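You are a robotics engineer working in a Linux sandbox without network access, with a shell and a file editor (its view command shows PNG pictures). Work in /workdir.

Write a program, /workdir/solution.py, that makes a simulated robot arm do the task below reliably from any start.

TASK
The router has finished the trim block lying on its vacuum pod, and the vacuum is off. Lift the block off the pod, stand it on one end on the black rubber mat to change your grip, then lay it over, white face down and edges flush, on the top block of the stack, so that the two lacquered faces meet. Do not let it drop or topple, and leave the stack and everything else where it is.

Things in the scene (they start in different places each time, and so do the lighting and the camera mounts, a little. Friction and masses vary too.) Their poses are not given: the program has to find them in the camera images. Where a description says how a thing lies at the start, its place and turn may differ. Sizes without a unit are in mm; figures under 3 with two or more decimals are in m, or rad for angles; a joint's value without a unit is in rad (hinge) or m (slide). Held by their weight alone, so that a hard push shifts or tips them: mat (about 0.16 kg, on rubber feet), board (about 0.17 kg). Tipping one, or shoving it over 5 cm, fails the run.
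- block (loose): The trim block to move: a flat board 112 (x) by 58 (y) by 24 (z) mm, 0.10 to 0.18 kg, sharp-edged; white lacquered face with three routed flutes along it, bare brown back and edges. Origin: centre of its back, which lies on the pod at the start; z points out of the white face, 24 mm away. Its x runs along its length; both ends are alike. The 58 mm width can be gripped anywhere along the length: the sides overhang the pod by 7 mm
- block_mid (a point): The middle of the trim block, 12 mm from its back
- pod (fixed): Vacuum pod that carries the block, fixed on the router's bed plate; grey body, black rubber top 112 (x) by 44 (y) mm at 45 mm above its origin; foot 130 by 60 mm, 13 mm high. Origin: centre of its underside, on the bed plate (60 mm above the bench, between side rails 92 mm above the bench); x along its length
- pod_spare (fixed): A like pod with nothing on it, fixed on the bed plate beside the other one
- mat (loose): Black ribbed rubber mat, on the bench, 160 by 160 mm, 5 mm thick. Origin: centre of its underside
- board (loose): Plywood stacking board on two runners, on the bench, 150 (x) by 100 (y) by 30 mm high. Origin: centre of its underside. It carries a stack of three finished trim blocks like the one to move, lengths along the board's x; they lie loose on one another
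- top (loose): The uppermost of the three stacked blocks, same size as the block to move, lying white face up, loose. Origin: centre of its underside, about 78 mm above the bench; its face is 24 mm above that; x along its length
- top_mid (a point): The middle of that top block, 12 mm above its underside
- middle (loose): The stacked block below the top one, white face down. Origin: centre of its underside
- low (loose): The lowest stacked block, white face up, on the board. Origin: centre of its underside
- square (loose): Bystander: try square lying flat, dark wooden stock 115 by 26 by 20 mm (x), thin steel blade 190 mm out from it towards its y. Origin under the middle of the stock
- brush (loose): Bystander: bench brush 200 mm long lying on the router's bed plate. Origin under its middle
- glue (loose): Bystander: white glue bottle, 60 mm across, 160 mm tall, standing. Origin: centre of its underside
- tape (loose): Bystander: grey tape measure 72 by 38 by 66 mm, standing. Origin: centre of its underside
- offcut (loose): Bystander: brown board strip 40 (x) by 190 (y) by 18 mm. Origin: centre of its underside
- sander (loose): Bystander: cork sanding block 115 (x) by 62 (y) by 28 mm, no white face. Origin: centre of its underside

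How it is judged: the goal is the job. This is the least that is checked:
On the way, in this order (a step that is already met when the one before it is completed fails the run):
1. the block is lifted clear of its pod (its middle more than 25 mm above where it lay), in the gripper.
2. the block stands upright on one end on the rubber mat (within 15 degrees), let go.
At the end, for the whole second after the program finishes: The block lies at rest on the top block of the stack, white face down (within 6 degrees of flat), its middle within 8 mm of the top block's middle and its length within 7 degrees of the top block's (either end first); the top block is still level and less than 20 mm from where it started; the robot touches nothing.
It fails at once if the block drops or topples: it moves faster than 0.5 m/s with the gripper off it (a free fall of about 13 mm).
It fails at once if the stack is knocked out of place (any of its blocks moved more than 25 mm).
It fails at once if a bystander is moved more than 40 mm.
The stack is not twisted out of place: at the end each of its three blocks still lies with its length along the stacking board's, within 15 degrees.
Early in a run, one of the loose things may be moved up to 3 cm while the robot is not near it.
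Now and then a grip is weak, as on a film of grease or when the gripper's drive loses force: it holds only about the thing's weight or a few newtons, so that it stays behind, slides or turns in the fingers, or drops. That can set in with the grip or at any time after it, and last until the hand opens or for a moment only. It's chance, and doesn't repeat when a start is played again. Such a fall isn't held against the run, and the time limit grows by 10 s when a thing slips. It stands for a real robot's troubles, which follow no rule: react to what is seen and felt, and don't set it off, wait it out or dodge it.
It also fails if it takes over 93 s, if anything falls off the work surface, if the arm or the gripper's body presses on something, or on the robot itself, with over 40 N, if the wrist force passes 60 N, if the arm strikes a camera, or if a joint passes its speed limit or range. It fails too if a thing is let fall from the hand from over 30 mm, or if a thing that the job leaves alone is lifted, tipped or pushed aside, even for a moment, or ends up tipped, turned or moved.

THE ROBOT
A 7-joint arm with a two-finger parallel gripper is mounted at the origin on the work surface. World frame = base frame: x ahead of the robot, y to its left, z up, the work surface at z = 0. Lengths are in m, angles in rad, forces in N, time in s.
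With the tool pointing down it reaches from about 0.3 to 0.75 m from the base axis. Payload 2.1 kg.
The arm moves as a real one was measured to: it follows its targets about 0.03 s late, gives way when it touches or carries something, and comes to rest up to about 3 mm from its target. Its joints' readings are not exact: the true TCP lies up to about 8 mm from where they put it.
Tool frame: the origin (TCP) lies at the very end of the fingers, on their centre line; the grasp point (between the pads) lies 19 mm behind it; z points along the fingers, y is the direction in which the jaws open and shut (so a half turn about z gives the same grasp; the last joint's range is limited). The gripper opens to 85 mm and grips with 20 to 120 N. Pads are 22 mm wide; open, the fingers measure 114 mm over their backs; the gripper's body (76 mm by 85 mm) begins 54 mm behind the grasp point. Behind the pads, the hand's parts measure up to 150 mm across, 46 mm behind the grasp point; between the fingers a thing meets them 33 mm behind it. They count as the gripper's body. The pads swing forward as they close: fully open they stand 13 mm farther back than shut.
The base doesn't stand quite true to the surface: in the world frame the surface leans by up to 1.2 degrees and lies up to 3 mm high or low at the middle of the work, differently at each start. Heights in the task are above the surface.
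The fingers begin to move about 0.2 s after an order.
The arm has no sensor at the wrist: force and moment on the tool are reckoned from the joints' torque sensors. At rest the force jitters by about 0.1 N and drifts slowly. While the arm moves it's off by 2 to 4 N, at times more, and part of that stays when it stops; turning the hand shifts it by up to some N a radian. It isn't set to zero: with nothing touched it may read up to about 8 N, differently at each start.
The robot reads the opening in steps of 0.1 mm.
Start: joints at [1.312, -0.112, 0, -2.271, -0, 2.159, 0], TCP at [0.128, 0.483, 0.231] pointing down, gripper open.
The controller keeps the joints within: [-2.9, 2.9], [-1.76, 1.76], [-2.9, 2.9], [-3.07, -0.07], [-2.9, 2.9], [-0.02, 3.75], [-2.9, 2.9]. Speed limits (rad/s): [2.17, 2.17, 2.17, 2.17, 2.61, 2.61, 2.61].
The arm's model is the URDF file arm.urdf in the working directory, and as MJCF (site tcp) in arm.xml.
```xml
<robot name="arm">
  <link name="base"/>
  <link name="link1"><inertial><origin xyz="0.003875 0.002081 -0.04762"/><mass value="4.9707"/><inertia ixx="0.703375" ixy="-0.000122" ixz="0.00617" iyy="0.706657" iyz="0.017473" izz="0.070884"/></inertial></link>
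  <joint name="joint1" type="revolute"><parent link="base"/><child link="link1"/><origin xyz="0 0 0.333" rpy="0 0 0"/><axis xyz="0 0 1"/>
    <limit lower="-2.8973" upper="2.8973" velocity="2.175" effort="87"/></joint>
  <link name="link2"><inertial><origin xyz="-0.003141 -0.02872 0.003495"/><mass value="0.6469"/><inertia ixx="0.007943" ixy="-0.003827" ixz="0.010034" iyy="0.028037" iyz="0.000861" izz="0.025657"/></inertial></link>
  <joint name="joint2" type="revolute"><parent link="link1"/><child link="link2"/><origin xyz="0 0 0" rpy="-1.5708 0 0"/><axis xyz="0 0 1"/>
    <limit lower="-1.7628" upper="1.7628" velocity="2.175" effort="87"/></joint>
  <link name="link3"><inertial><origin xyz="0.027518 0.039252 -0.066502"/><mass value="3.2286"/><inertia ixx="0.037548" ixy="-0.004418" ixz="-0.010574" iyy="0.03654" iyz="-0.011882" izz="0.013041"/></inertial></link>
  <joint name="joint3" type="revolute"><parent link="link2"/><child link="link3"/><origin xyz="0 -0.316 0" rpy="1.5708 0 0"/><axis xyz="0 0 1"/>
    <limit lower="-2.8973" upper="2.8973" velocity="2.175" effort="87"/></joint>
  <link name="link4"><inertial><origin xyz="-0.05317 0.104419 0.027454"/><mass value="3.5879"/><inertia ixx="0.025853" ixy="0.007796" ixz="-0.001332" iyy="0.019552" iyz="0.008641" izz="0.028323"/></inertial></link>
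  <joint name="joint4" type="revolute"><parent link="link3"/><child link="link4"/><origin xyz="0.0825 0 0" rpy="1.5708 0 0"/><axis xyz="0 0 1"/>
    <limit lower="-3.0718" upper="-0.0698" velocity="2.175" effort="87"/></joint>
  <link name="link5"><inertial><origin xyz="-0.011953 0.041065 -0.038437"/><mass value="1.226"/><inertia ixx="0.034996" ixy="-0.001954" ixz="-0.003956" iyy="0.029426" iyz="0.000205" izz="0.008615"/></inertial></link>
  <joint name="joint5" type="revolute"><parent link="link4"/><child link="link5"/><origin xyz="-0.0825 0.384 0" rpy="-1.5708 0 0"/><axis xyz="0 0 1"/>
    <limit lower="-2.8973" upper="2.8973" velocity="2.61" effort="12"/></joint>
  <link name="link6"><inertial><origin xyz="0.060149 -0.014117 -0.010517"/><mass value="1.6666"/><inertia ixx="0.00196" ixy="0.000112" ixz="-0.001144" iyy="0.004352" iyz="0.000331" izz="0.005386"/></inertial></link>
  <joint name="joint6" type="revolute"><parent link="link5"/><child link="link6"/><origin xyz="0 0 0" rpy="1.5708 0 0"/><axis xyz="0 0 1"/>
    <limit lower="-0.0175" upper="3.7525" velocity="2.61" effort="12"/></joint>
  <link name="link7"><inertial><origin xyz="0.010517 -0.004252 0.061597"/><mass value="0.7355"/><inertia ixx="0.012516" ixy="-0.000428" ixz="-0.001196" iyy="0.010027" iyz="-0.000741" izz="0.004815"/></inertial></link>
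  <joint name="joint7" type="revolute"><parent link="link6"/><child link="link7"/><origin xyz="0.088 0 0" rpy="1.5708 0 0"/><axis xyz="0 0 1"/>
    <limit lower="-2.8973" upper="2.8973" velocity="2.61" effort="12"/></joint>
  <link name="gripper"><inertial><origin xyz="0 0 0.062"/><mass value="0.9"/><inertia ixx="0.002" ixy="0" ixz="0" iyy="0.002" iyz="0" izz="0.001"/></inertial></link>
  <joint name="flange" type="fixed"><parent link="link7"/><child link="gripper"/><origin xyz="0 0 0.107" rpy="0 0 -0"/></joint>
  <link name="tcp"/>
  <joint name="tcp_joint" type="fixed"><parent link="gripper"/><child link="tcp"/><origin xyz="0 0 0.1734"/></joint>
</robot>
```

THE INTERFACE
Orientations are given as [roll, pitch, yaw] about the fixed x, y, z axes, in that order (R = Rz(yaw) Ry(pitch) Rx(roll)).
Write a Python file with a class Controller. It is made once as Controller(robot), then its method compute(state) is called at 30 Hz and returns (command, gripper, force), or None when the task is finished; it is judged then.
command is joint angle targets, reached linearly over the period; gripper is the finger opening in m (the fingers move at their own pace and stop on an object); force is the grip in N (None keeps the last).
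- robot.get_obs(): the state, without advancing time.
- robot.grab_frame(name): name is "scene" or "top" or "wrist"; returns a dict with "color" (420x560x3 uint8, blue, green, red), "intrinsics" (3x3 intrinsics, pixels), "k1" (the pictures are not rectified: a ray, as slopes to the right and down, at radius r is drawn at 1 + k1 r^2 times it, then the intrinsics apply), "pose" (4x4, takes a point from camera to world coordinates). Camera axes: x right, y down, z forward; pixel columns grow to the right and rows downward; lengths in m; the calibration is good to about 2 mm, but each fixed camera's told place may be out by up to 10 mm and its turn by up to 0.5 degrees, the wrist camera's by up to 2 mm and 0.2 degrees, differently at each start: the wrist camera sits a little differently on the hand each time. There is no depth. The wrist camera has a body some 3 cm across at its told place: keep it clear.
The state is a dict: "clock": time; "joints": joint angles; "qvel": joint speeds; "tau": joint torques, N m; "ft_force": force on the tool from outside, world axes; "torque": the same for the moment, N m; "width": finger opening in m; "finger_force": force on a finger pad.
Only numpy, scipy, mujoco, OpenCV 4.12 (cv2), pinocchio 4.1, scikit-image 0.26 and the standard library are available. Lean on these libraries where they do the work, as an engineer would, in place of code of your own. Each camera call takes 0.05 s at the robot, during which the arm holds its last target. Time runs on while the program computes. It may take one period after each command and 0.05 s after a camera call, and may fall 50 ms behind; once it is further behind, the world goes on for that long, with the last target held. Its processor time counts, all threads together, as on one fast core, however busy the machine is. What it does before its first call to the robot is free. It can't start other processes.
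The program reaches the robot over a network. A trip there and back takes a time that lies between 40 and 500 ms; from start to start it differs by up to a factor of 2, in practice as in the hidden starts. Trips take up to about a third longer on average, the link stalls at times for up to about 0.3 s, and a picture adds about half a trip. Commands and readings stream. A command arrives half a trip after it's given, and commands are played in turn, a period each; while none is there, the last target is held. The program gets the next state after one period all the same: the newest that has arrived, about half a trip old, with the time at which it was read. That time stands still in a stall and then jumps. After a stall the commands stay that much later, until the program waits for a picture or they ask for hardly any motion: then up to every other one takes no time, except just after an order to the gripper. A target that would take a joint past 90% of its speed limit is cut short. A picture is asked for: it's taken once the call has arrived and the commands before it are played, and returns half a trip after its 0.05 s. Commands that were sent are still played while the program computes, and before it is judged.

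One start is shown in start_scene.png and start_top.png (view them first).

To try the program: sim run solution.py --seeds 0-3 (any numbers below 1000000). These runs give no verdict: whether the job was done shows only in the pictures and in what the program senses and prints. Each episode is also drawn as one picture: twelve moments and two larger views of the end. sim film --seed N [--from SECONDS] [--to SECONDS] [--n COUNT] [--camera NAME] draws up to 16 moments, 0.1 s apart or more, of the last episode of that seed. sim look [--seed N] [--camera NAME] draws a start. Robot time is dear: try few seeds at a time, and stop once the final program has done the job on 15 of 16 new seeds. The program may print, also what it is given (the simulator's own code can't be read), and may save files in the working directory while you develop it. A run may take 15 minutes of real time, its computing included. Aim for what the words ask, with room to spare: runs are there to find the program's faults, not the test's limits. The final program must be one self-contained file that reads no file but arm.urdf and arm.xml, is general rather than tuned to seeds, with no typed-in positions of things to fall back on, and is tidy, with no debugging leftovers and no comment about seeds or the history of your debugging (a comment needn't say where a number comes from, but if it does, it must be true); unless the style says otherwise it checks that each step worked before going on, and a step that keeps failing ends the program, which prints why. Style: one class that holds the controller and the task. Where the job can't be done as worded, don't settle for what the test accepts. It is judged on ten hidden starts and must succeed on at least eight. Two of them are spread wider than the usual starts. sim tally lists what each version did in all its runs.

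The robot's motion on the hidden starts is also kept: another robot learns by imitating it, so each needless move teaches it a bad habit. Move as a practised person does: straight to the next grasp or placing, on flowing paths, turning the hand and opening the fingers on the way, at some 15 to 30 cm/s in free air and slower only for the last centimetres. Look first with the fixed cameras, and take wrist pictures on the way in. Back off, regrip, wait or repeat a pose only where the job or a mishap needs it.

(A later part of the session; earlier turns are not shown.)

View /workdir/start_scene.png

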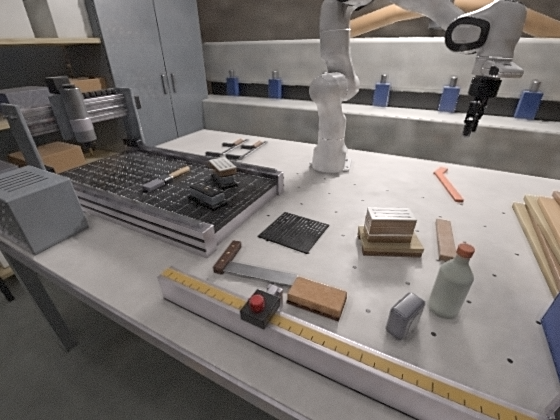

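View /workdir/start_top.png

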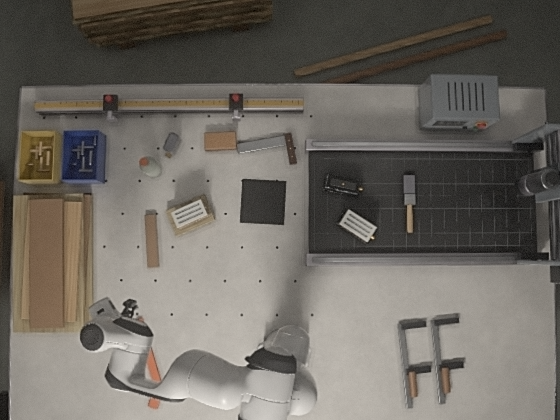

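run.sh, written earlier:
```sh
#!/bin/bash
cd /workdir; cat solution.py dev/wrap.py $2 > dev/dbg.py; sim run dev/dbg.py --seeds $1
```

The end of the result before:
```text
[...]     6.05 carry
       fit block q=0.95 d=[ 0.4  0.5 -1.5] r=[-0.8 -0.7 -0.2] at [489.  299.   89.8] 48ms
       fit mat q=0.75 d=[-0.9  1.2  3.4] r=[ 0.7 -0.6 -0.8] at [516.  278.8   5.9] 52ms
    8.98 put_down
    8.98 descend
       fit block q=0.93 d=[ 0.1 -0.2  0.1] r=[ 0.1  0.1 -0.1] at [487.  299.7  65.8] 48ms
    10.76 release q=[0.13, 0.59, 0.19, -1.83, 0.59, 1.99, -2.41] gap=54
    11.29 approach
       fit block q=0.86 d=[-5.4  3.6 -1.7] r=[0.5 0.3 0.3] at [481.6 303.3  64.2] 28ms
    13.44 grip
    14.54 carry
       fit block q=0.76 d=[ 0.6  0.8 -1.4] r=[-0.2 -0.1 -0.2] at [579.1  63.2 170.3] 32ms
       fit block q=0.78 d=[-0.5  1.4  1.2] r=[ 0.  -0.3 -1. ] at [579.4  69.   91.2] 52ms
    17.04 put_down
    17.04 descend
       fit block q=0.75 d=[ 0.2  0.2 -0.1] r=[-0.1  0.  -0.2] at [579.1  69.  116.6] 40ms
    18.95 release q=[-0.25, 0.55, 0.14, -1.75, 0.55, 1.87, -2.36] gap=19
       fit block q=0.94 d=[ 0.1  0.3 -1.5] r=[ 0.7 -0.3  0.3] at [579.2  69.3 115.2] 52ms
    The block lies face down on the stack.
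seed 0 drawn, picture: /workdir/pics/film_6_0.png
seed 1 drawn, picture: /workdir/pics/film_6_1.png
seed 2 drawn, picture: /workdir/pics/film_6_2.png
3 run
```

```bash
cd /workdir; python dev/show.py 96ae89:3:7:9 259c01:2:5:9 91afc8:2:5:7; python dev/trace.py 259c01 18.1 22.6 3;  python dev/trace.py 96ae89 6 9 3
```

View /workdir/m1.png

View /workdir/pics/film_6_1.png

```text
mat 0.98->0.98 d [  0.5 -23.9   2.9] [-0.1 -0.2  0.3] vs old [0. 0. 0.] 77ms
block 0.81->0.81 d [-2.5 -5.3  6.5] [ 0.2 -0.1 -1. ] vs old [0. 0. 0.] 62ms
block 0.84->0.84 d [ 0.9 -0.6 -0.9] [-0.3 -0.7  0.4] vs old [0. 0. 0.] 50ms
mat 0.66->0.66 d [4.4 2.9 1. ] [-0.   0.1 -0.3] vs old [0. 0. 0.] 58ms
block 0.80->0.80 d [ 0.8  2.3 -2.4] [0.2 0.3 0.2] vs old [0. 0. 0.] 47ms
block 0.77->0.77 d [ 0.1 -0.1  0. ] [-0. -0.  0.] vs old [0. 0. 0.] 46ms
mat 0.75->0.75 d [-0.9  1.2  3.4] [ 0.7 -0.6 -0.8] vs old [0. 0. 0.] 59ms
block 0.76->0.76 d [ 0.6  0.8 -1.4] [-0.2 -0.1 -0.2] vs old [0. 0. 0.] 43ms
block 0.75->0.75 d [ 0.2  0.2 -0.1] [-0.1  0.  -0.2] vs old [0. 0. 0.] 46ms
18.35 descend cmd [543.   99.8 168.8] act [543.2  98.8 169.5] F [ 3.7  0.9 -4.3] w 0 55.9 ff 85
18.42 descend cmd [544.4  98.8 159.6] act [543.1  99.  169.6] F [ 3.1  1.5 -4.3] w 0 55.9 ff 85
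18.55 descend cmd [545.7  97.8 146.1] act [543.1  99.2 169.6] F [ 3.2  1.3 -4.4] w 0 55.9 ff 85
18.64 descend cmd [546.   97.6 135.5] act [542.8  99.2 169.2] F [ 3.4  1.4 -3.4] w 0 55.9 ff 85
18.73 descend cmd [546.   97.6 129.4] act [543.5  98.5 164.9] F [ 3.4  0.9 -3.1] w 0 55.9 ff 85
18.79 descend cmd [546.   97.6 126. ] act [544.6  97.6 157.9] F [ 4.   1.1 -3.7] w 0 55.9 ff 85
18.95 descend cmd [546.   97.8 123.9] act [545.2  96.1 132.6] F [ 4.2 -0.5 -6.6] w 0 55.9 ff 85
19.03 descend cmd [546.2  98.3 122.1] act [545.4  96.3 126.1] F [ 3.7 -0.5 -6.2] w 0 55.9 ff 85
19.14 descend cmd [546.2  98.8 120.3] act [545.9  96.5 125.2] F [ 4.3 -0.5 -4.3] w 0 55.9 ff 85
19.23 descend cmd [546.2  99.4 118.5] act [545.8  96.6 124.8] F [ 4.1 -0.7 -4.4] w 0 55.9 ff 85
19.34 descend cmd [546.2  99.9 116.9] act [545.7  96.8 122.8] F [ 4.5 -0.2 -4.9] w 0 55.9 ff 85
19.45 descend cmd [546.2 100.1 115.8] act [545.7  97.4 120.1] F [ 4.6 -0.9 -5.2] w 0 55.9 ff 85
19.53 descend cmd [546.2 100.1 115.3] act [545.8  98.  118.6] F [ 4.6 -0.8 -5.4] w 0 55.9 ff 85
19.63 descend cmd [546.2 100.1 115.3] act [545.8  98.4 117.2] F [ 4.3 -0.5 -5.3] w 0 55.9 ff 85
20.16 descend cmd [546.2 100.1 115.3] act [545.9  99.  114.4] F [ 3.7 -0.8 -5. ] w 0 55.9 ff 85
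20.24 descend cmd [546.2 100.1 115.3] act [545.9  99.  114.4] F [ 3.7 -1.1 -5. ] w 0 55.9 ff 85
20.34 descend cmd [546.2 100.1 115.3] act [545.9  99.  114.4] F [ 3.7 -0.9 -4.9] w 0 55.9 ff 85
20.44 descend cmd [546.2 100.1 114.9] act [545.9  99.  114.4] F [ 3.8 -0.9 -4.9] w 0 55.9 ff 85
20.56 descend cmd [546.2 100.1 113.9] act [545.9  99.  114.4] F [ 3.6 -1.2 -5.1] w 0 55.9 ff 85
20.66 descend cmd [546.2 100.1 113.3] act [545.9  99.  114.4] F [ 3.7 -1.2 -5. ] w 0 55.9 ff 85
20.73 descend cmd [546.2 100.1 113.3] act [545.9  99.  114.4] F [ 3.7 -1.1 -5. ] w 0 55.9 ff 85
21.32 descend cmd [546.2 100.1 113.3] act [545.8  99.  114.3] F [ 3.5 -1.7 -2.7] w 0 55.9 ff 85
21.41 descend cmd [546.2 100.1 113.3] act [545.8  99.  114.3] F [ 3.7 -1.5 -3. ] w 0 55.9 ff 85
21.50 descend cmd [546.2 100.1 113.2] act [545.8  99.  114.3] F [ 3.5 -1.6 -2.7] w 0 55.9 ff 85
21.62 descend cmd [546.2 100.1 112.6] act [545.8  99.  114.3] F [ 3.5 -1.4 -2.8] w 0 55.9 ff 85
21.68 descend cmd [546.2 100.1 111.6] act [545.8  99.  114.3] F [ 3.7 -1.5 -2.7] w 0 55.9 ff 85
21.79 descend cmd [546.2 100.1 111.3] act [545.8  99.  114.3] F [ 3.7 -1.4 -2.9] w 0 55.9 ff 85
22.31 release cmd [546.2 100.1 111.3] act [545.8  99.  114.2] F [ 3.9 -2.5  0.3] w 85 55.9 ff 86
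22.45 release cmd [546.2 100.1 111.3] act [545.8  99.  114.2] F [ 3.9 -2.5  0.3] w 85 55.9 ff 86
22.51 release cmd [546.2 100.1 111.3] act [545.8  99.  114.2] F [ 3.8 -2.4  0.4] w 85 55.9 ff 86
6.16 grip    cmd [ 593.3 -280.4  115.2] act [ 592.8 -280.4  114.5] F [  1.8  -0.2 -10.5] w 0 61.1 ff 0
6.27 carry   cmd [ 593.3 -280.3  116.2] act [ 593.4 -279.8  115.3] F [  2.4  -1.2 -11.5] w 0 56.5 ff 88
6.36 carry   cmd [ 593.  -279.6  123.3] act [ 593.1 -279.9  114.9] F [ 2.5 -0.1 -9.5] w 0 56.5 ff 88
6.47 carry   cmd [ 590.3 -272.3  138.5] act [ 593.1 -280.   115. ] F [  2.1  -0.9 -10.3] w 0 57.4 ff 36
6.57 carry   cmd [ 583.2 -253.3  152.7] act [ 593.1 -280.1  115. ] F [  2.3  -1.4 -10.7] w 0 57.8 ff 11
6.66 carry   cmd [ 576.2 -234.3  159.2] act [ 593.5 -280.1  116.6] F [  2.2  -0.3 -12.6] w 0 57.8 ff 10
6.75 carry   cmd [ 570.2 -218.   162.2] act [ 593.5 -279.2  126.6] F [  2.6  -2.  -13. ] w 0 57.8 ff 5
6.87 carry   cmd [ 564.4 -202.4  163.8] act [ 587.9 -261.8  148.7] F [  0.7  -0.  -10.4] w 0 44.9 ff 0
6.96 carry   cmd [ 560.9 -192.9  164.2] act [ 579.3 -236.3  160.2] F [ 0.2  2.4 -7. ] w 0 30.5 ff 0
7.03 release cmd [ 560.1 -190.6  164.2] act [ 573.7 -223.   163.4] F [ 0.7  1.8 -9.1] w 85 18.5 ff 0
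7.17 release cmd [ 560.1 -190.6  164.2] act [ 566.  -210.2  162.1] F [ 1.1  0.6 -6.3] w 85 0.2 ff 0
7.26 release cmd [ 560.1 -190.6  164.2] act [ 562.2 -201.4  164. ] F [ 1.2  0.9 -7.4] w 85 0.0 ff 0
7.37 release cmd [ 560.1 -190.6  164.2] act [ 560.5 -191.3  165.8] F [ 0.8  2.3 -6.5] w 85 0.0 ff 0
7.47 release cmd [ 560.1 -190.6  164.2] act [ 559.9 -189.9  164.6] F [ 1.8  0.8 -7.8] w 85 0.0 ff 0
7.57 release cmd [ 560.1 -190.6  164.2] act [ 559.3 -190.4  163.8] F [ 2.   1.2 -7.5] w 85 2.4 ff 0
7.65 release cmd [ 560.1 -190.6  164.2] act [ 559.3 -190.5  163.8] F [ 2.3  1.5 -7.4] w 85 14.6 ff 0
7.76 release cmd [ 560.1 -190.6  164.2] act [ 559.3 -190.5  163.8] F [ 2.4  1.7 -7.3] w 85 30.8 ff 0
7.87 release cmd [ 560.1 -190.6  164.2] act [ 559.3 -190.5  163.8] F [ 2.3  1.5 -7.3] w 85 46.9 ff 0
7.97 release cmd [ 560.1 -190.6  164.2] act [ 559.3 -190.5  163.8] F [ 2.3  1.6 -7.5] w 85 61.8 ff 0
8.12 approac cmd [ 561.  -191.3  164.2] act [ 559.3 -190.5  163.8] F [ 2.3  1.7 -7.4] w 85 82.2 ff 0
8.22 approac cmd [ 569.4 -197.6  163.8] act [ 559.4 -190.5  163.8] F [ 2.4  1.6 -7.2] w 85 85.0 ff 0
8.32 approac cmd [ 580.5 -206.   163.3] act [ 559.4 -190.5  163.8] F [ 2.3  1.4 -7.2] w 85 85.0 ff 0
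8.42 approac cmd [ 591.6 -214.4  162.7] act [ 559.4 -190.6  163.8] F [ 1.8  1.9 -7.4] w 85 85.0 ff 0
8.47 approac cmd [ 603.1 -223.1  162.2] act [ 560.6 -191.4  164.1] F [ 0.7  2.6 -7.4] w 85 85.0 ff 0
8.58 approac cmd [ 614.  -231.3  161.6] act [ 572.1 -205.8  166.1] F [ 0.8 -1.1 -6. ] w 85 85.0 ff 0
8.71 approac cmd [ 616.9 -233.5  161.5] act [ 587.1 -211.4  161.1] F [ 1.1  1.4 -8.8] w 85 85.0 ff 0
```

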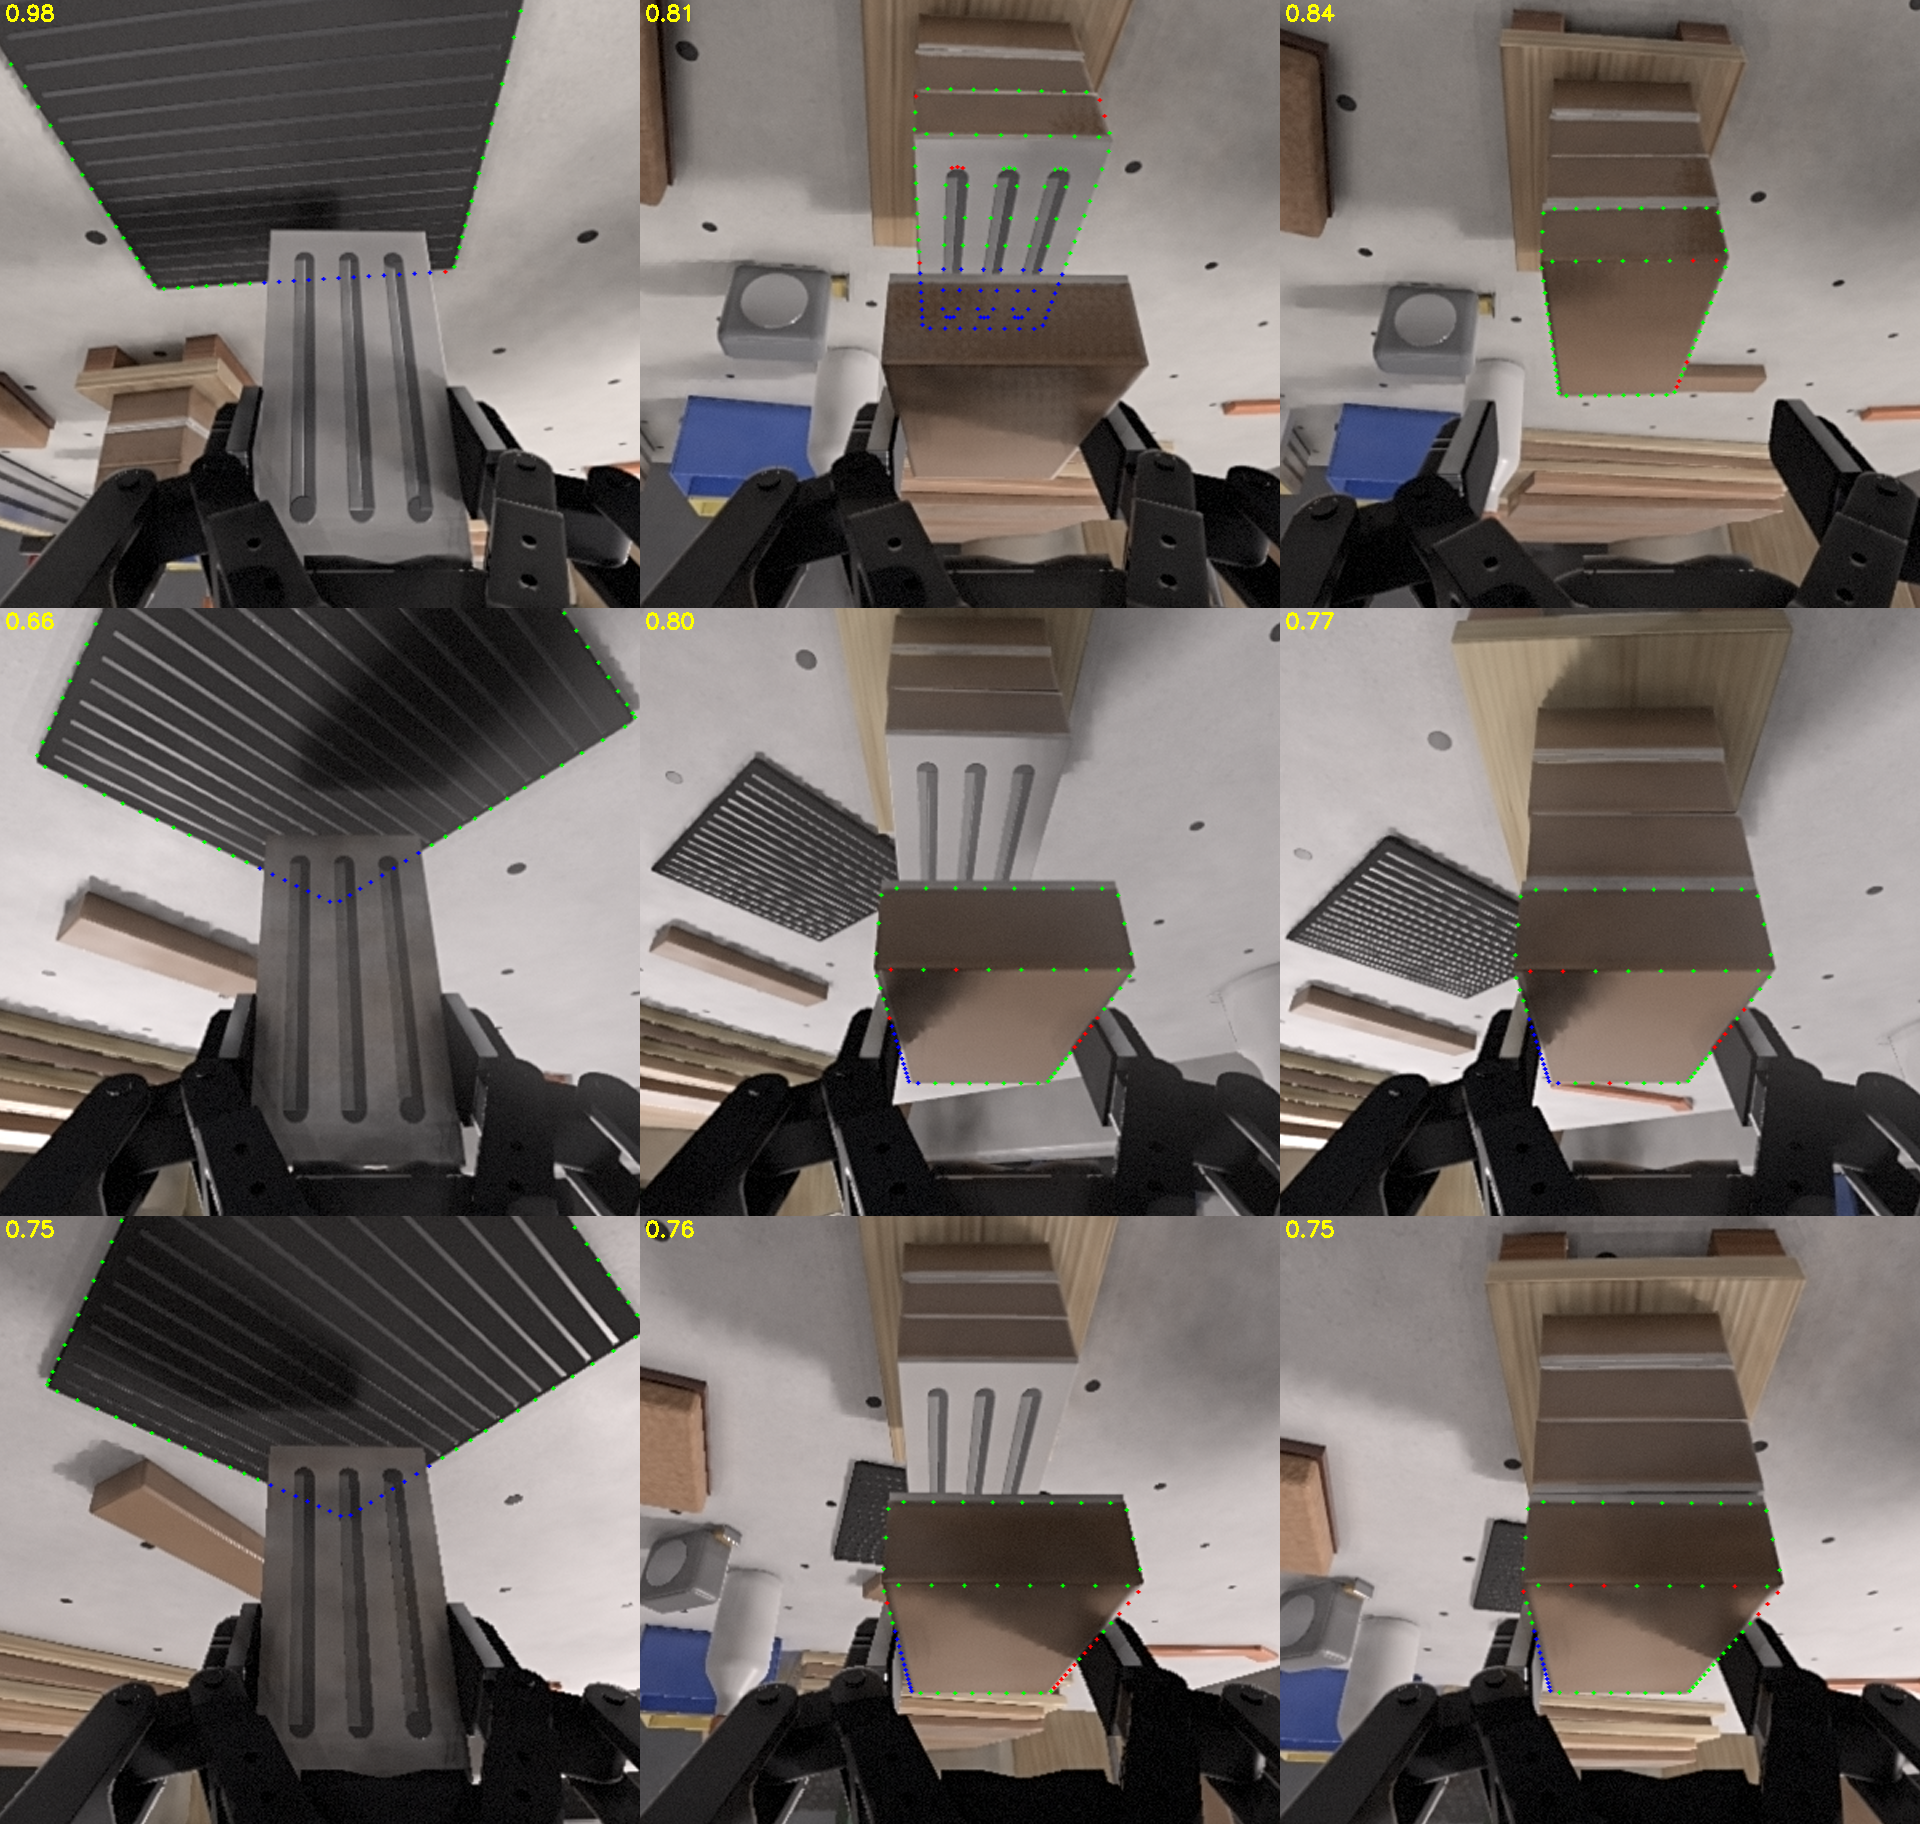

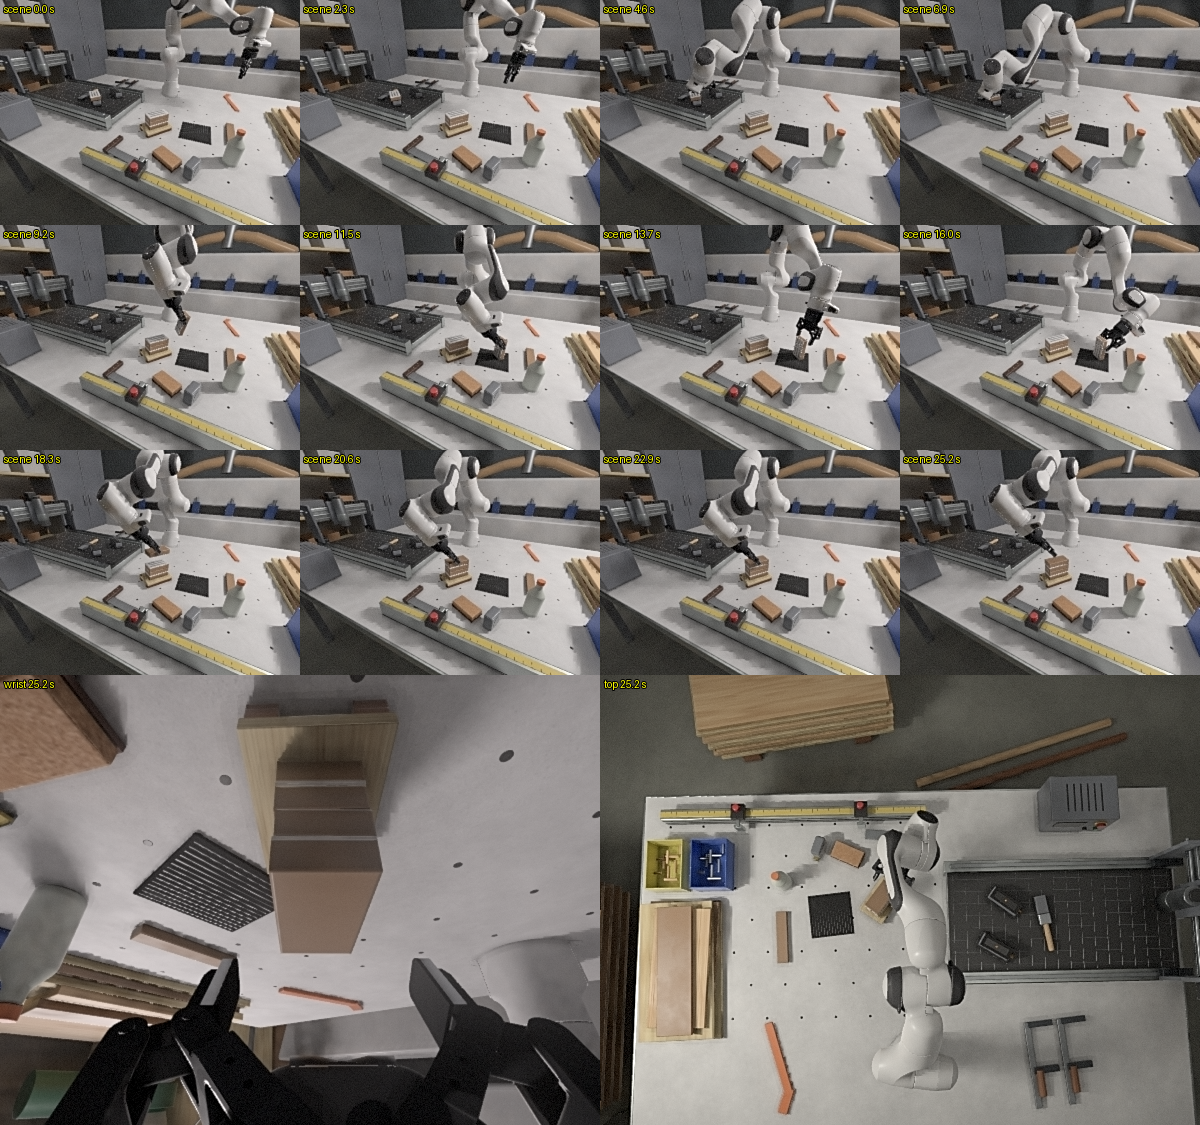

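```bash
cd /workdir; PYTHONPATH=dev python - <<'E'
from ed import *
rep("    return pixels, normal / length[..., None], seen * length / length.max(axis=1, keepdims=True)\n",
"""    weight = seen * length
    return pixels, normal / length[..., None], weight / (weight.max(axis=1, keepdims=True) + 1e-9)
""")
rep("max(seen.sum(), 20)","max(seen.sum(), 15)")
between("    def put_down","    def descend",'''    def put_down(self, goal):
        """Lower the block until it rests squarely on its support and let go; return its pose."""
        free_force = yield from self.descend(goal @ np.linalg.inv(self.held))
        for tries_left in (2, 1, 0):
            block = self.measure_held(self.look())
            if block is None:
                return (yield from self.after_loss(goal))
            tilt = np.linalg.norm(rotation_between(block, goal)[:2])
            if not tries_left or (tilt < np.radians(4) and block[2, 3] < goal[2, 3] + 0.006):
                break
            # It has shifted in the fingers: roll it down about its lowest edge.
            edge = CORNERS[np.argsort(apply(block, CORNERS)[:, 2])[:2]].mean(axis=0)
            goal = moved(goal, (apply(block, edge) - apply(goal, edge)) * (1, 1, 0))
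            yield from self.slide(moved(goal, -PRESS * UP) @ np.linalg.inv(self.held), settle_speed=0.02)

        # Feel for the support, creeping on down if it does not bear the block yet.
        for tick in range(60):
            if self.state["ft_force"][2] > free_force + TOUCH_FORCE or self.state["finger_force"] < WEAK_FORCE:
                yield from self.release()
                return block
            if 3 < tick < 45:
                self.target = self.solve(moved(self.tool(), -0.0002 * UP), self.target)[0]
            yield
        raise RuntimeError("the block meets nothing where its support was seen")

''')
rep("-sag - 0.0015 * UP","-sag - PRESS * UP")
rep("return np.median(forces)","return np.percentile(forces, 70)")
rep("TOUCH_FORCE, BUMP_FORCE = 3.0, 20.0","PRESS = 0.003  # how far past the seen contact the hand is sent\nTOUCH_FORCE, BUMP_FORCE, WEAK_FORCE = 2.5, 20.0, 0.5 * GRIP_FORCE")
rep('> 0.5 * GRIP_FORCE, 2.0','> WEAK_FORCE, 2.0')
rep('''        yield from self.release()
        if resting is not None''','''        self.opening, self.held = OPEN, None
        if resting is not None''')
s_=open('/workdir/solution.py').read()
import ed,re
ed.s=ed.s.replace("(yield from self.after_loss(source))","self.after_loss(source)").replace("(yield from self.after_loss(goal))","self.after_loss(goal)").replace("(yield from self.after_loss(self.mat @ spot))","self.after_loss(self.mat @ spot)").replace("yield from self.after_loss(self.top @ spot)","self.after_loss(self.top @ spot)")
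save()
E
grep -n after_loss solution.py
cat > dev/inj.py <<'E'

_C = Controller
class Controller(_C):
    """Lets go once, a set time into the n-th carry."""
    ncarry = 0; t0 = None
    def carry(s, *a):
        s.ncarry += 1
        if s.ncarry == INJ[0]: s.t0 = 0
        return super().carry(*a)
    def hand_is_empty(s):
        return super().hand_is_empty() and True
    def compute(s, st):
        out = super().compute(st)
        if out is not None and s.t0 is not None:
            s.t0 += 1
            if INJ[1] <= s.t0 < INJ[1] + 7: out = (out[0], 0.075, out[2])
        return out
E
(cat dev/inj.py; echo "INJ=(1,38)") > dev/i1.py; dev/run.sh 3 dev/i1.py
```

```text
455:            return self.after_loss(source)
461:                return self.after_loss(self.mat @ spot)
470:            return self.after_loss(source)
476:                block = self.after_loss(self.top @ spot)
513:                return self.after_loss(goal)
556:    def after_loss(self, resting):
seed 3: ran (39.07 s, 1.34 s of it while the program computed)
  peaks (forces smoothed over 0.04 s; joint_speed as a share of its limit): {'wrist_N': 48.89, 'joint_speed': 0.63}
  printed:
    log 200e81
    0.00 approach
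       slow 0.49 in approach
       fit block q=1.00 d=[ 3.6 10.  -6.5] r=[ 1.6 -0.8 -0.7] at [ 393.6 -220.   110.5] 224ms
    4.75 grip
       slow 0.25 in grip
    6.23 carry
       WEAK True 8.13 0.0 w=0.0645
    The block has slipped out of the hand.
    8.82 approach
       WEAK False 8.20 0.0 w=0.0737
       fit block q=0.36 d=[ 0.3 -7.3 -0.6] r=[-0.3  0.6  6. ] at [545.4  66.7  60.4] 56ms
       fit block q=0.36 d=[-10.9  43.2  -1.2] r=[-2.6 -0.3 -7.4] at [534.2 117.2  59.8] 172ms
    The block is not where it was expected.
    11.07 search
       slow 0.27 in search
       fit block q=1.00 d=[ 6.3 -1.1 -0.8] r=[ 0.1 -1.4  0. ] at [444.4 116.2  13.7] 112ms
       fit block q=1.00 d=[0.8 0.2 0.6] r=[ 0.5 -5.   0. ] at [445.2 116.4  14.3] 68ms
       fit block q=0.49 d=[ -1.4 -20.9   1.3] r=[ 0.5 -1.4  0.1] at [436.6  96.4  32.8] 144ms
       fit block q=0.50 d=[-0.  -0.1 -0. ] r=[ 0.2 -0.  -0.1] at [436.6  96.4  32.8] 68ms
       fit block q=0.59 d=[ 6.3 -1.2 -0.5] r=[-0.1 -0.4  0.1] at [444.4 116.1  14. ] 72ms
       fit block q=0.59 d=[0.5 0.2 0.2] r=[ 0.3 -3.7  0. ] at [444.9 116.3  14.2] 52ms
       fit block q=0.50 d=[ 19.8 -11.3   7.9] r=[-0.6  3.4  0.3] at [457.9 106.1  39.4] 140ms
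       fit block q=0.51 d=[-1.3  3.4  3.2] r=[-2.5 -0.9 -0.3] at [456.6 109.5  42.6] 64ms
       fit block q=0.47 d=[-21.9  -6.   -0. ] r=[-0.2  0.8 -0.1] at [416.2 111.3  58.5] 123ms
       fit block q=0.47 d=[-0.1  0.1  0. ] r=[ 0.1  0.1 -0. ] at [416.2 111.5  58.5] 56ms
       fit block q=0.68 d=[15.1  1.1 -6.1] r=[-0.3  1.1 -0.1] at [453.2 118.4  52.4] 120ms
       fit block q=0.70 d=[ 0.   0.1 -2. ] r=[ 0.1  0.1 -0. ] at [453.2 118.5  50.4] 48ms
    17.32 approach
       slow 1.30 in approach
       fit block q=0.95 d=[-2.8 -8.2 -2.2] r=[-0.4 -0.9 -0.4] at [442.5 108.2  12.1] 52ms
    20.51 grip
    21.84 carry
       fit block q=0.99 d=[ 1.  -0.1 -1.6] r=[-0.1  0.2  0.2] at [544.2  73.1  90.9] 52ms
       fit mat q=1.00 d=[ 24.3 -15.3  -1.8] r=[-0.7 -1.5 -1. ] at [541.   79.7   0.7] 56ms
       fit mat q=1.00 d=[ 24.3 -15.3  -1.8] r=[-0.7 -1.5 -1. ] at [541.   79.7   0.7] 120ms
    24.84 put_down
    24.84 descend
       slow 0.26 in descend
       fit block q=0.99 d=[-0.1 -0.1  0.1] r=[0.1 0.  0.1] at [567.7  58.6  61.5] 56ms
    26.97 release q=[-0.17, 0.37, 0.07, -2.21, 1.12, 2.4, -2.33] gap=42
    27.60 approach
       fit block q=0.94 d=[-0.3  8.   0.1] r=[ 1.1 -0.2  1.8] at [567.3  66.6  61.6] 55ms
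    29.92 grip
    31.18 carry
       fit block q=0.73 d=[ 0.9  2.7 -1.9] r=[1.2 0.2 0.1] at [466.  281.5 166.8] 44ms
       fit block q=0.71 d=[ 7.7 -6.2  0.5] r=[-0.1  0.1 -1.8] at [473.4 274.8  90.5] 64ms
    33.67 put_down
    33.67 descend
       fit block q=0.77 d=[-0.  -0.3 -0.3] r=[-0.1 -0.   0. ] at [473.3 275.1 114. ] 48ms
    35.76 release q=[0.26, 0.22, 0.05, -2.29, 1.01, 2.33, -2.2] gap=16
       fit block q=0.71 d=[ 1.  -1.2 -0.6] r=[ 0.4 -0.8 -0. ] at [474.2 273.9 113.5] 40ms
    The block lies face down on the stack.
seed 3 drawn, picture: /workdir/pics/film_7_3.png
1 run
```

```bash
cd /workdir; cat > dev/peak.py <<'E'
import sys,pickle,numpy as np
for k in sys.argv[1:]:
    L=pickle.load(open(f'dev/logs/{k}.pkl','rb')); S=L['states']
    F=np.array([s[0]['ft_force'] for s in S]); from scipy.ndimage import median_filter
    d=np.linalg.norm(F-median_filter(F,(45,1)),axis=1)
    print(k,[(round(S[i][0]['clock'],2),S[i][3],round(d[i])) for i in np.argsort(-d)[:6]])
E
python dev/peak.py 200e81; python dev/trace.py 200e81 21.2 22.6 1; sim film --seed 3 --from 7.7 --to 11 --n 12
```

```text
200e81 [(11.37, 'search', 31), (11.4, 'search', 31), (11.35, 'search', 31), (11.47, 'search', 31), (11.43, 'search', 31), (11.48, 'search', 31)]
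21.21 grip    cmd [443.9 104.3  10.3] act [442.4  90.8  20.9] F [-2.5 -0.7 -2.8] w 0 85.0 ff 0
21.24 grip    cmd [443.9 104.3  10.3] act [441.9  95.2  16.8] F [-2.  -0.8 -2. ] w 0 85.0 ff 0
21.25 grip    cmd [443.9 104.3  10.3] act [441.9  96.   16. ] F [-1.7 -1.3 -2.2] w 0 85.0 ff 0
21.27 grip    cmd [443.9 104.3  10.3] act [442.2  98.1  14.3] F [-1.4 -1.2 -2. ] w 0 85.0 ff 0
21.31 grip    cmd [443.9 104.3  10.3] act [442.9  99.8  13.4] F [-0.5 -1.2 -0.6] w 0 85.0 ff 0
21.34 grip    cmd [443.9 104.3  10.3] act [443.6 100.5  13.5] F [-0.3 -1.9  0.2] w 0 85.0 ff 0
21.41 grip    cmd [443.9 104.3  10.3] act [444.4 100.6  13.9] F [ 0.2 -3.9  0.5] w 0 85.0 ff 0
21.44 grip    cmd [443.9 104.3  10.3] act [444.4 100.9  13.7] F [ 0.1 -4.1  0.8] w 0 85.0 ff 0
21.47 grip    cmd [443.9 104.3  10.3] act [444.2 101.3  13.4] F [-0.2 -3.6  0.7] w 0 85.0 ff 0
21.50 grip    cmd [443.9 104.3  10.3] act [443.9 102.1  12.7] F [ 0.  -3.5  0.3] w 0 85.0 ff 0
21.53 grip    cmd [443.9 104.3  10.3] act [443.5 103.   11.8] F [-0.  -3.1  0.1] w 0 85.0 ff 0
21.57 grip    cmd [443.9 104.3  10.3] act [443.2 103.8  10.9] F [-0.2 -3.2 -0.2] w 0 85.0 ff 0
21.59 grip    cmd [443.9 104.3  10.3] act [443.  104.2  10.3] F [-0.6 -2.9 -0.5] w 0 85.0 ff 0
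21.62 grip    cmd [443.9 104.3  10.3] act [443.  104.4   9.9] F [-0.6 -2.9 -0.4] w 0 84.4 ff 0
21.66 grip    cmd [443.9 104.3  10.3] act [443.  104.4   9.8] F [-0.7 -3.5  0. ] w 0 80.5 ff 0
21.68 grip    cmd [443.9 104.3  10.3] act [443.1 104.3   9.8] F [-0.4 -3.5  0.2] w 0 78.3 ff 0
21.68 grip    cmd [443.9 104.3  10.3] act [443.1 104.3   9.8] F [-0.3 -3.5  0.2] w 0 77.3 ff 0
21.72 grip    cmd [443.9 104.3  10.3] act [443.2 104.3   9.8] F [-0.2 -3.4  0.4] w 0 72.8 ff 0
21.75 grip    cmd [443.9 104.3  10.3] act [443.2 104.3   9.8] F [-0.4 -3.3  0.3] w 0 68.2 ff 0
21.81 grip    cmd [443.9 104.3  10.3] act [443.2 104.3   9.8] F [ 0.3 -3.4  1.3] w 0 59.8 ff 2
21.84 carry   cmd [443.9 104.3  10.3] act [443.5 104.2  10.1] F [-1.5 -1.6  3. ] w 0 56.4 ff 85
21.88 carry   cmd [443.9 104.3  10.6] act [443.6 104.2  10.4] F [ 0.1 -3.4 -0.8] w 0 56.4 ff 85
21.91 carry   cmd [443.9 104.3  11.3] act [443.8 104.   10.3] F [-0.  -2.5  0.1] w 0 56.4 ff 85
21.94 carry   cmd [443.9 104.3  12.6] act [443.7 104.   10.3] F [-0.2 -2.4  0.3] w 0 56.4 ff 85
21.98 carry   cmd [444.1 104.3  14.9] act [443.7 104.   10.3] F [-0.1 -2.5  0.3] w 0 56.4 ff 85
22.04 carry   cmd [444.5 104.2  18.3] act [443.7 104.   10.3] F [ 0.1 -2.5  0.2] w 0 56.4 ff 85
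22.07 carry   cmd [445.3 103.9  22.9] act [443.7 104.   10.3] F [-0.2 -2.6  0.1] w 0 56.4 ff 85
22.09 carry   cmd [446.9 103.5  28.5] act [443.7 104.   10.3] F [-0.2 -2.5  0. ] w 0 56.4 ff 85
22.10 carry   cmd [449.1 102.9  34.3] act [443.7 104.   10.3] F [-0.2 -2.5  0.2] w 0 56.4 ff 85
22.13 carry   cmd [451.1 102.3  38.8] act [443.7 104.   10.3] F [-0.  -2.4  0.1] w 0 56.4 ff 85
22.17 carry   cmd [452.7 101.9  41.9] act [443.7 104.   10.3] F [-0.1 -2.6  0.1] w 0 56.4 ff 85
22.24 carry   cmd [454.1 101.5  44.4] act [443.7 104.   10.3] F [-0.  -2.5  0.1] w 0 56.4 ff 85
22.27 carry   cmd [455.4 101.1  46.5] act [443.7 104.   10.3] F [-0.1 -2.6  0.1] w 0 56.4 ff 85
22.31 carry   cmd [456.6 100.8  48.4] act [443.7 104.   10.3] F [-0.  -2.3  0.2] w 0 56.4 ff 85
22.34 carry   cmd [457.8 100.5  50.1] act [443.8 104.   10.3] F [-0.2 -2.3 -0.3] w 0 56.4 ff 85
22.38 carry   cmd [458.9 100.2  51.8] act [443.9 104.   10.5] F [-0.5 -2.8 -1.9] w 0 56.4 ff 85
22.41 carry   cmd [460.   99.8  53.3] act [444.2 103.9  11.1] F [-0.9 -2.7 -2.8] w 0 56.4 ff 85
22.44 carry   cmd [461.2  99.5  54.9] act [444.8 103.9  12.5] F [-0.9 -2.7 -4. ] w 0 56.4 ff 85
22.48 carry   cmd [462.4  99.2  56.4] act [445.7 103.9  15.3] F [-1.5 -2.6 -4.8] w 0 56.4 ff 85
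22.51 carry   cmd [463.6  98.8  57.9] act [446.8 103.9  19.7] F [-1.8 -2.5 -4.8] w 0 56.4 ff 85
22.52 carry   cmd [464.9  98.5  59.5] act [447.2 103.9  21.1] F [-1.3 -3.  -4.7] w 0 56.4 ff 85
22.54 carry   cmd [466.2  98.1  61.1] act [448.5 103.7  25.7] F [-1.6 -2.5 -3.8] w 0 56.4 ff 85
22.57 carry   cmd [467.6  97.7  62.6] act [450.8 103.1  32.5] F [-1.2 -2.6 -2.7] w 0 56.4 ff 85
picture: /workdir/pics/part_0_3.png
```

```bash
cd /workdir; python dev/trace.py 200e81 8.7 12.6 3
```

View /workdir/pics/part_0_3.png

```text
8.83 approac cmd [545.   75.9  99.8] act [553.2  78.3 115.2] F [ 8.1  1.5 24.8] w 85 0.1 ff 13
8.93 approac cmd [545.   76.2 100.4] act [553.7  78.4 115.2] F [ 7.6  2.  22.7] w 85 -0.0 ff 12
9.04 approac cmd [545.   76.9 102.4] act [553.7  78.4 115.2] F [ 7.6  1.7 22.8] w 85 -0.0 ff 12
9.14 approac cmd [545.   78.1 105. ] act [553.7  78.4 115.2] F [ 7.5  1.8 22.6] w 85 -0.0 ff 12
9.25 approac cmd [545.   79.5 107. ] act [553.7  78.4 115.2] F [ 7.3  1.8 22.8] w 85 -0.0 ff 12
9.32 approac cmd [545.   80.7 107.9] act [554.3  78.1 115. ] F [ 7.1  1.8 22.6] w 85 -0.0 ff 12
9.38 approac cmd [545.1  81.8 108.1] act [555.3  77.3 114.7] F [ 8.   0.4 22.4] w 85 0.5 ff 13
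9.57 approac cmd [545.1  82.9 107.7] act [555.   77.5 118.4] F [ 6.2 -2.1 20.5] w 85 27.0 ff 10
9.64 approac cmd [545.1  84.1 106.5] act [551.8  81.8 118.9] F [ 3.   0.6 17.3] w 85 38.3 ff 8
9.70 approac cmd [545.1  85.4 104.3] act [549.3  86.  118.2] F [ 1.   1.7 17.3] w 85 46.9 ff 7
9.82 approac cmd [545.1  86.8 100.8] act [545.9  86.9 114.3] F [1.1 0.8 9.6] w 85 65.3 ff 4
9.97 approac cmd [545.1  88.3  96.2] act [542.8  82.3 107.5] F [ 0.1 -1.6  1.8] w 85 84.1 ff 0
10.07 approac cmd [545.1  89.7  90.5] act [543.9  86.9 106.1] F [0.9 2.9 0.2] w 85 85.0 ff 0
10.17 approac cmd [545.1  91.1  84.2] act [542.2  86.3 105.1] F [ 1.  -0.2  2. ] w 85 85.0 ff 0
10.27 approac cmd [545.1  92.   79.4] act [543.   84.5 104.7] F [ 1.1 -2.1  7.1] w 85 85.0 ff 4
10.37 approac cmd [545.1  92.4  77.3] act [542.2  89.5 104. ] F [-2.   2.8 14. ] w 85 85.0 ff 8
10.43 approac cmd [545.1  92.4  77. ] act [541.7  92.4 103.6] F [-3.3  6.5 20.2] w 85 85.0 ff 11
11.28 search  cmd [545.   92.4  78. ] act [546.   97.8 104.2] F [-1.8 14.1 42.9] w 85 85.0 ff 23
11.37 search  cmd [543.9  93.5  84.5] act [546.   97.8 104.2] F [-1.8 14.3 43.1] w 85 85.0 ff 23
11.47 search  cmd [536.4 100.5  98. ] act [546.   97.8 104.2] F [-1.8 14.1 42.9] w 85 85.0 ff 23
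11.55 search  cmd [521.4 114.5 112.8] act [546.   97.8 104.2] F [-1.8 13.9 42.8] w 85 85.0 ff 23
11.67 search  cmd [503.5 131.3 125.6] act [546.   97.9 104.3] F [-1.6 13.3 40.4] w 85 85.0 ff 22
11.78 search  cmd [484.8 148.7 136.6] act [545.4  97.8 105.2] F [-0.4  8.6 26.6] w 85 85.0 ff 15
11.87 search  cmd [465.9 166.4 146.3] act [540.1 100.  105.8] F [2.5 0.4 4.5] w 85 85.0 ff 3
11.94 search  cmd [446.7 184.3 155.2] act [530.2 107.1 106.4] F [ 2.9 -1.3 -3.7] w 85 85.0 ff 0
12.04 search  cmd [427.4 202.4 163.5] act [512.6 125.6 117.4] F [ 0.6 -0.4 -2.8] w 85 85.0 ff 0
12.17 search  cmd [407.9 220.6 171.2] act [490.9 148.8 137.2] F [ 1.7  1.9 -0.8] w 85 85.0 ff 0
12.28 search  cmd [388.4 238.8 178.5] act [474.2 162.  143.8] F [ 3.2 -1.1 -1.9] w 85 85.0 ff 0
12.37 search  cmd [368.8 257.1 185.3] act [459.8 176.5 149.8] F [ 1.3 -1.9 -1.7] w 85 85.0 ff 0
12.47 search  cmd [349.1 275.5 191.9] act [435.9 198.1 162.6] F [-0.6 -0.1 -1.2] w 85 85.0 ff 0
12.53 search  cmd [329.3 294.  198. ] act [423.1 208.8 168.5] F [-0.2  1.7 -0.1] w 85 85.0 ff 0
```

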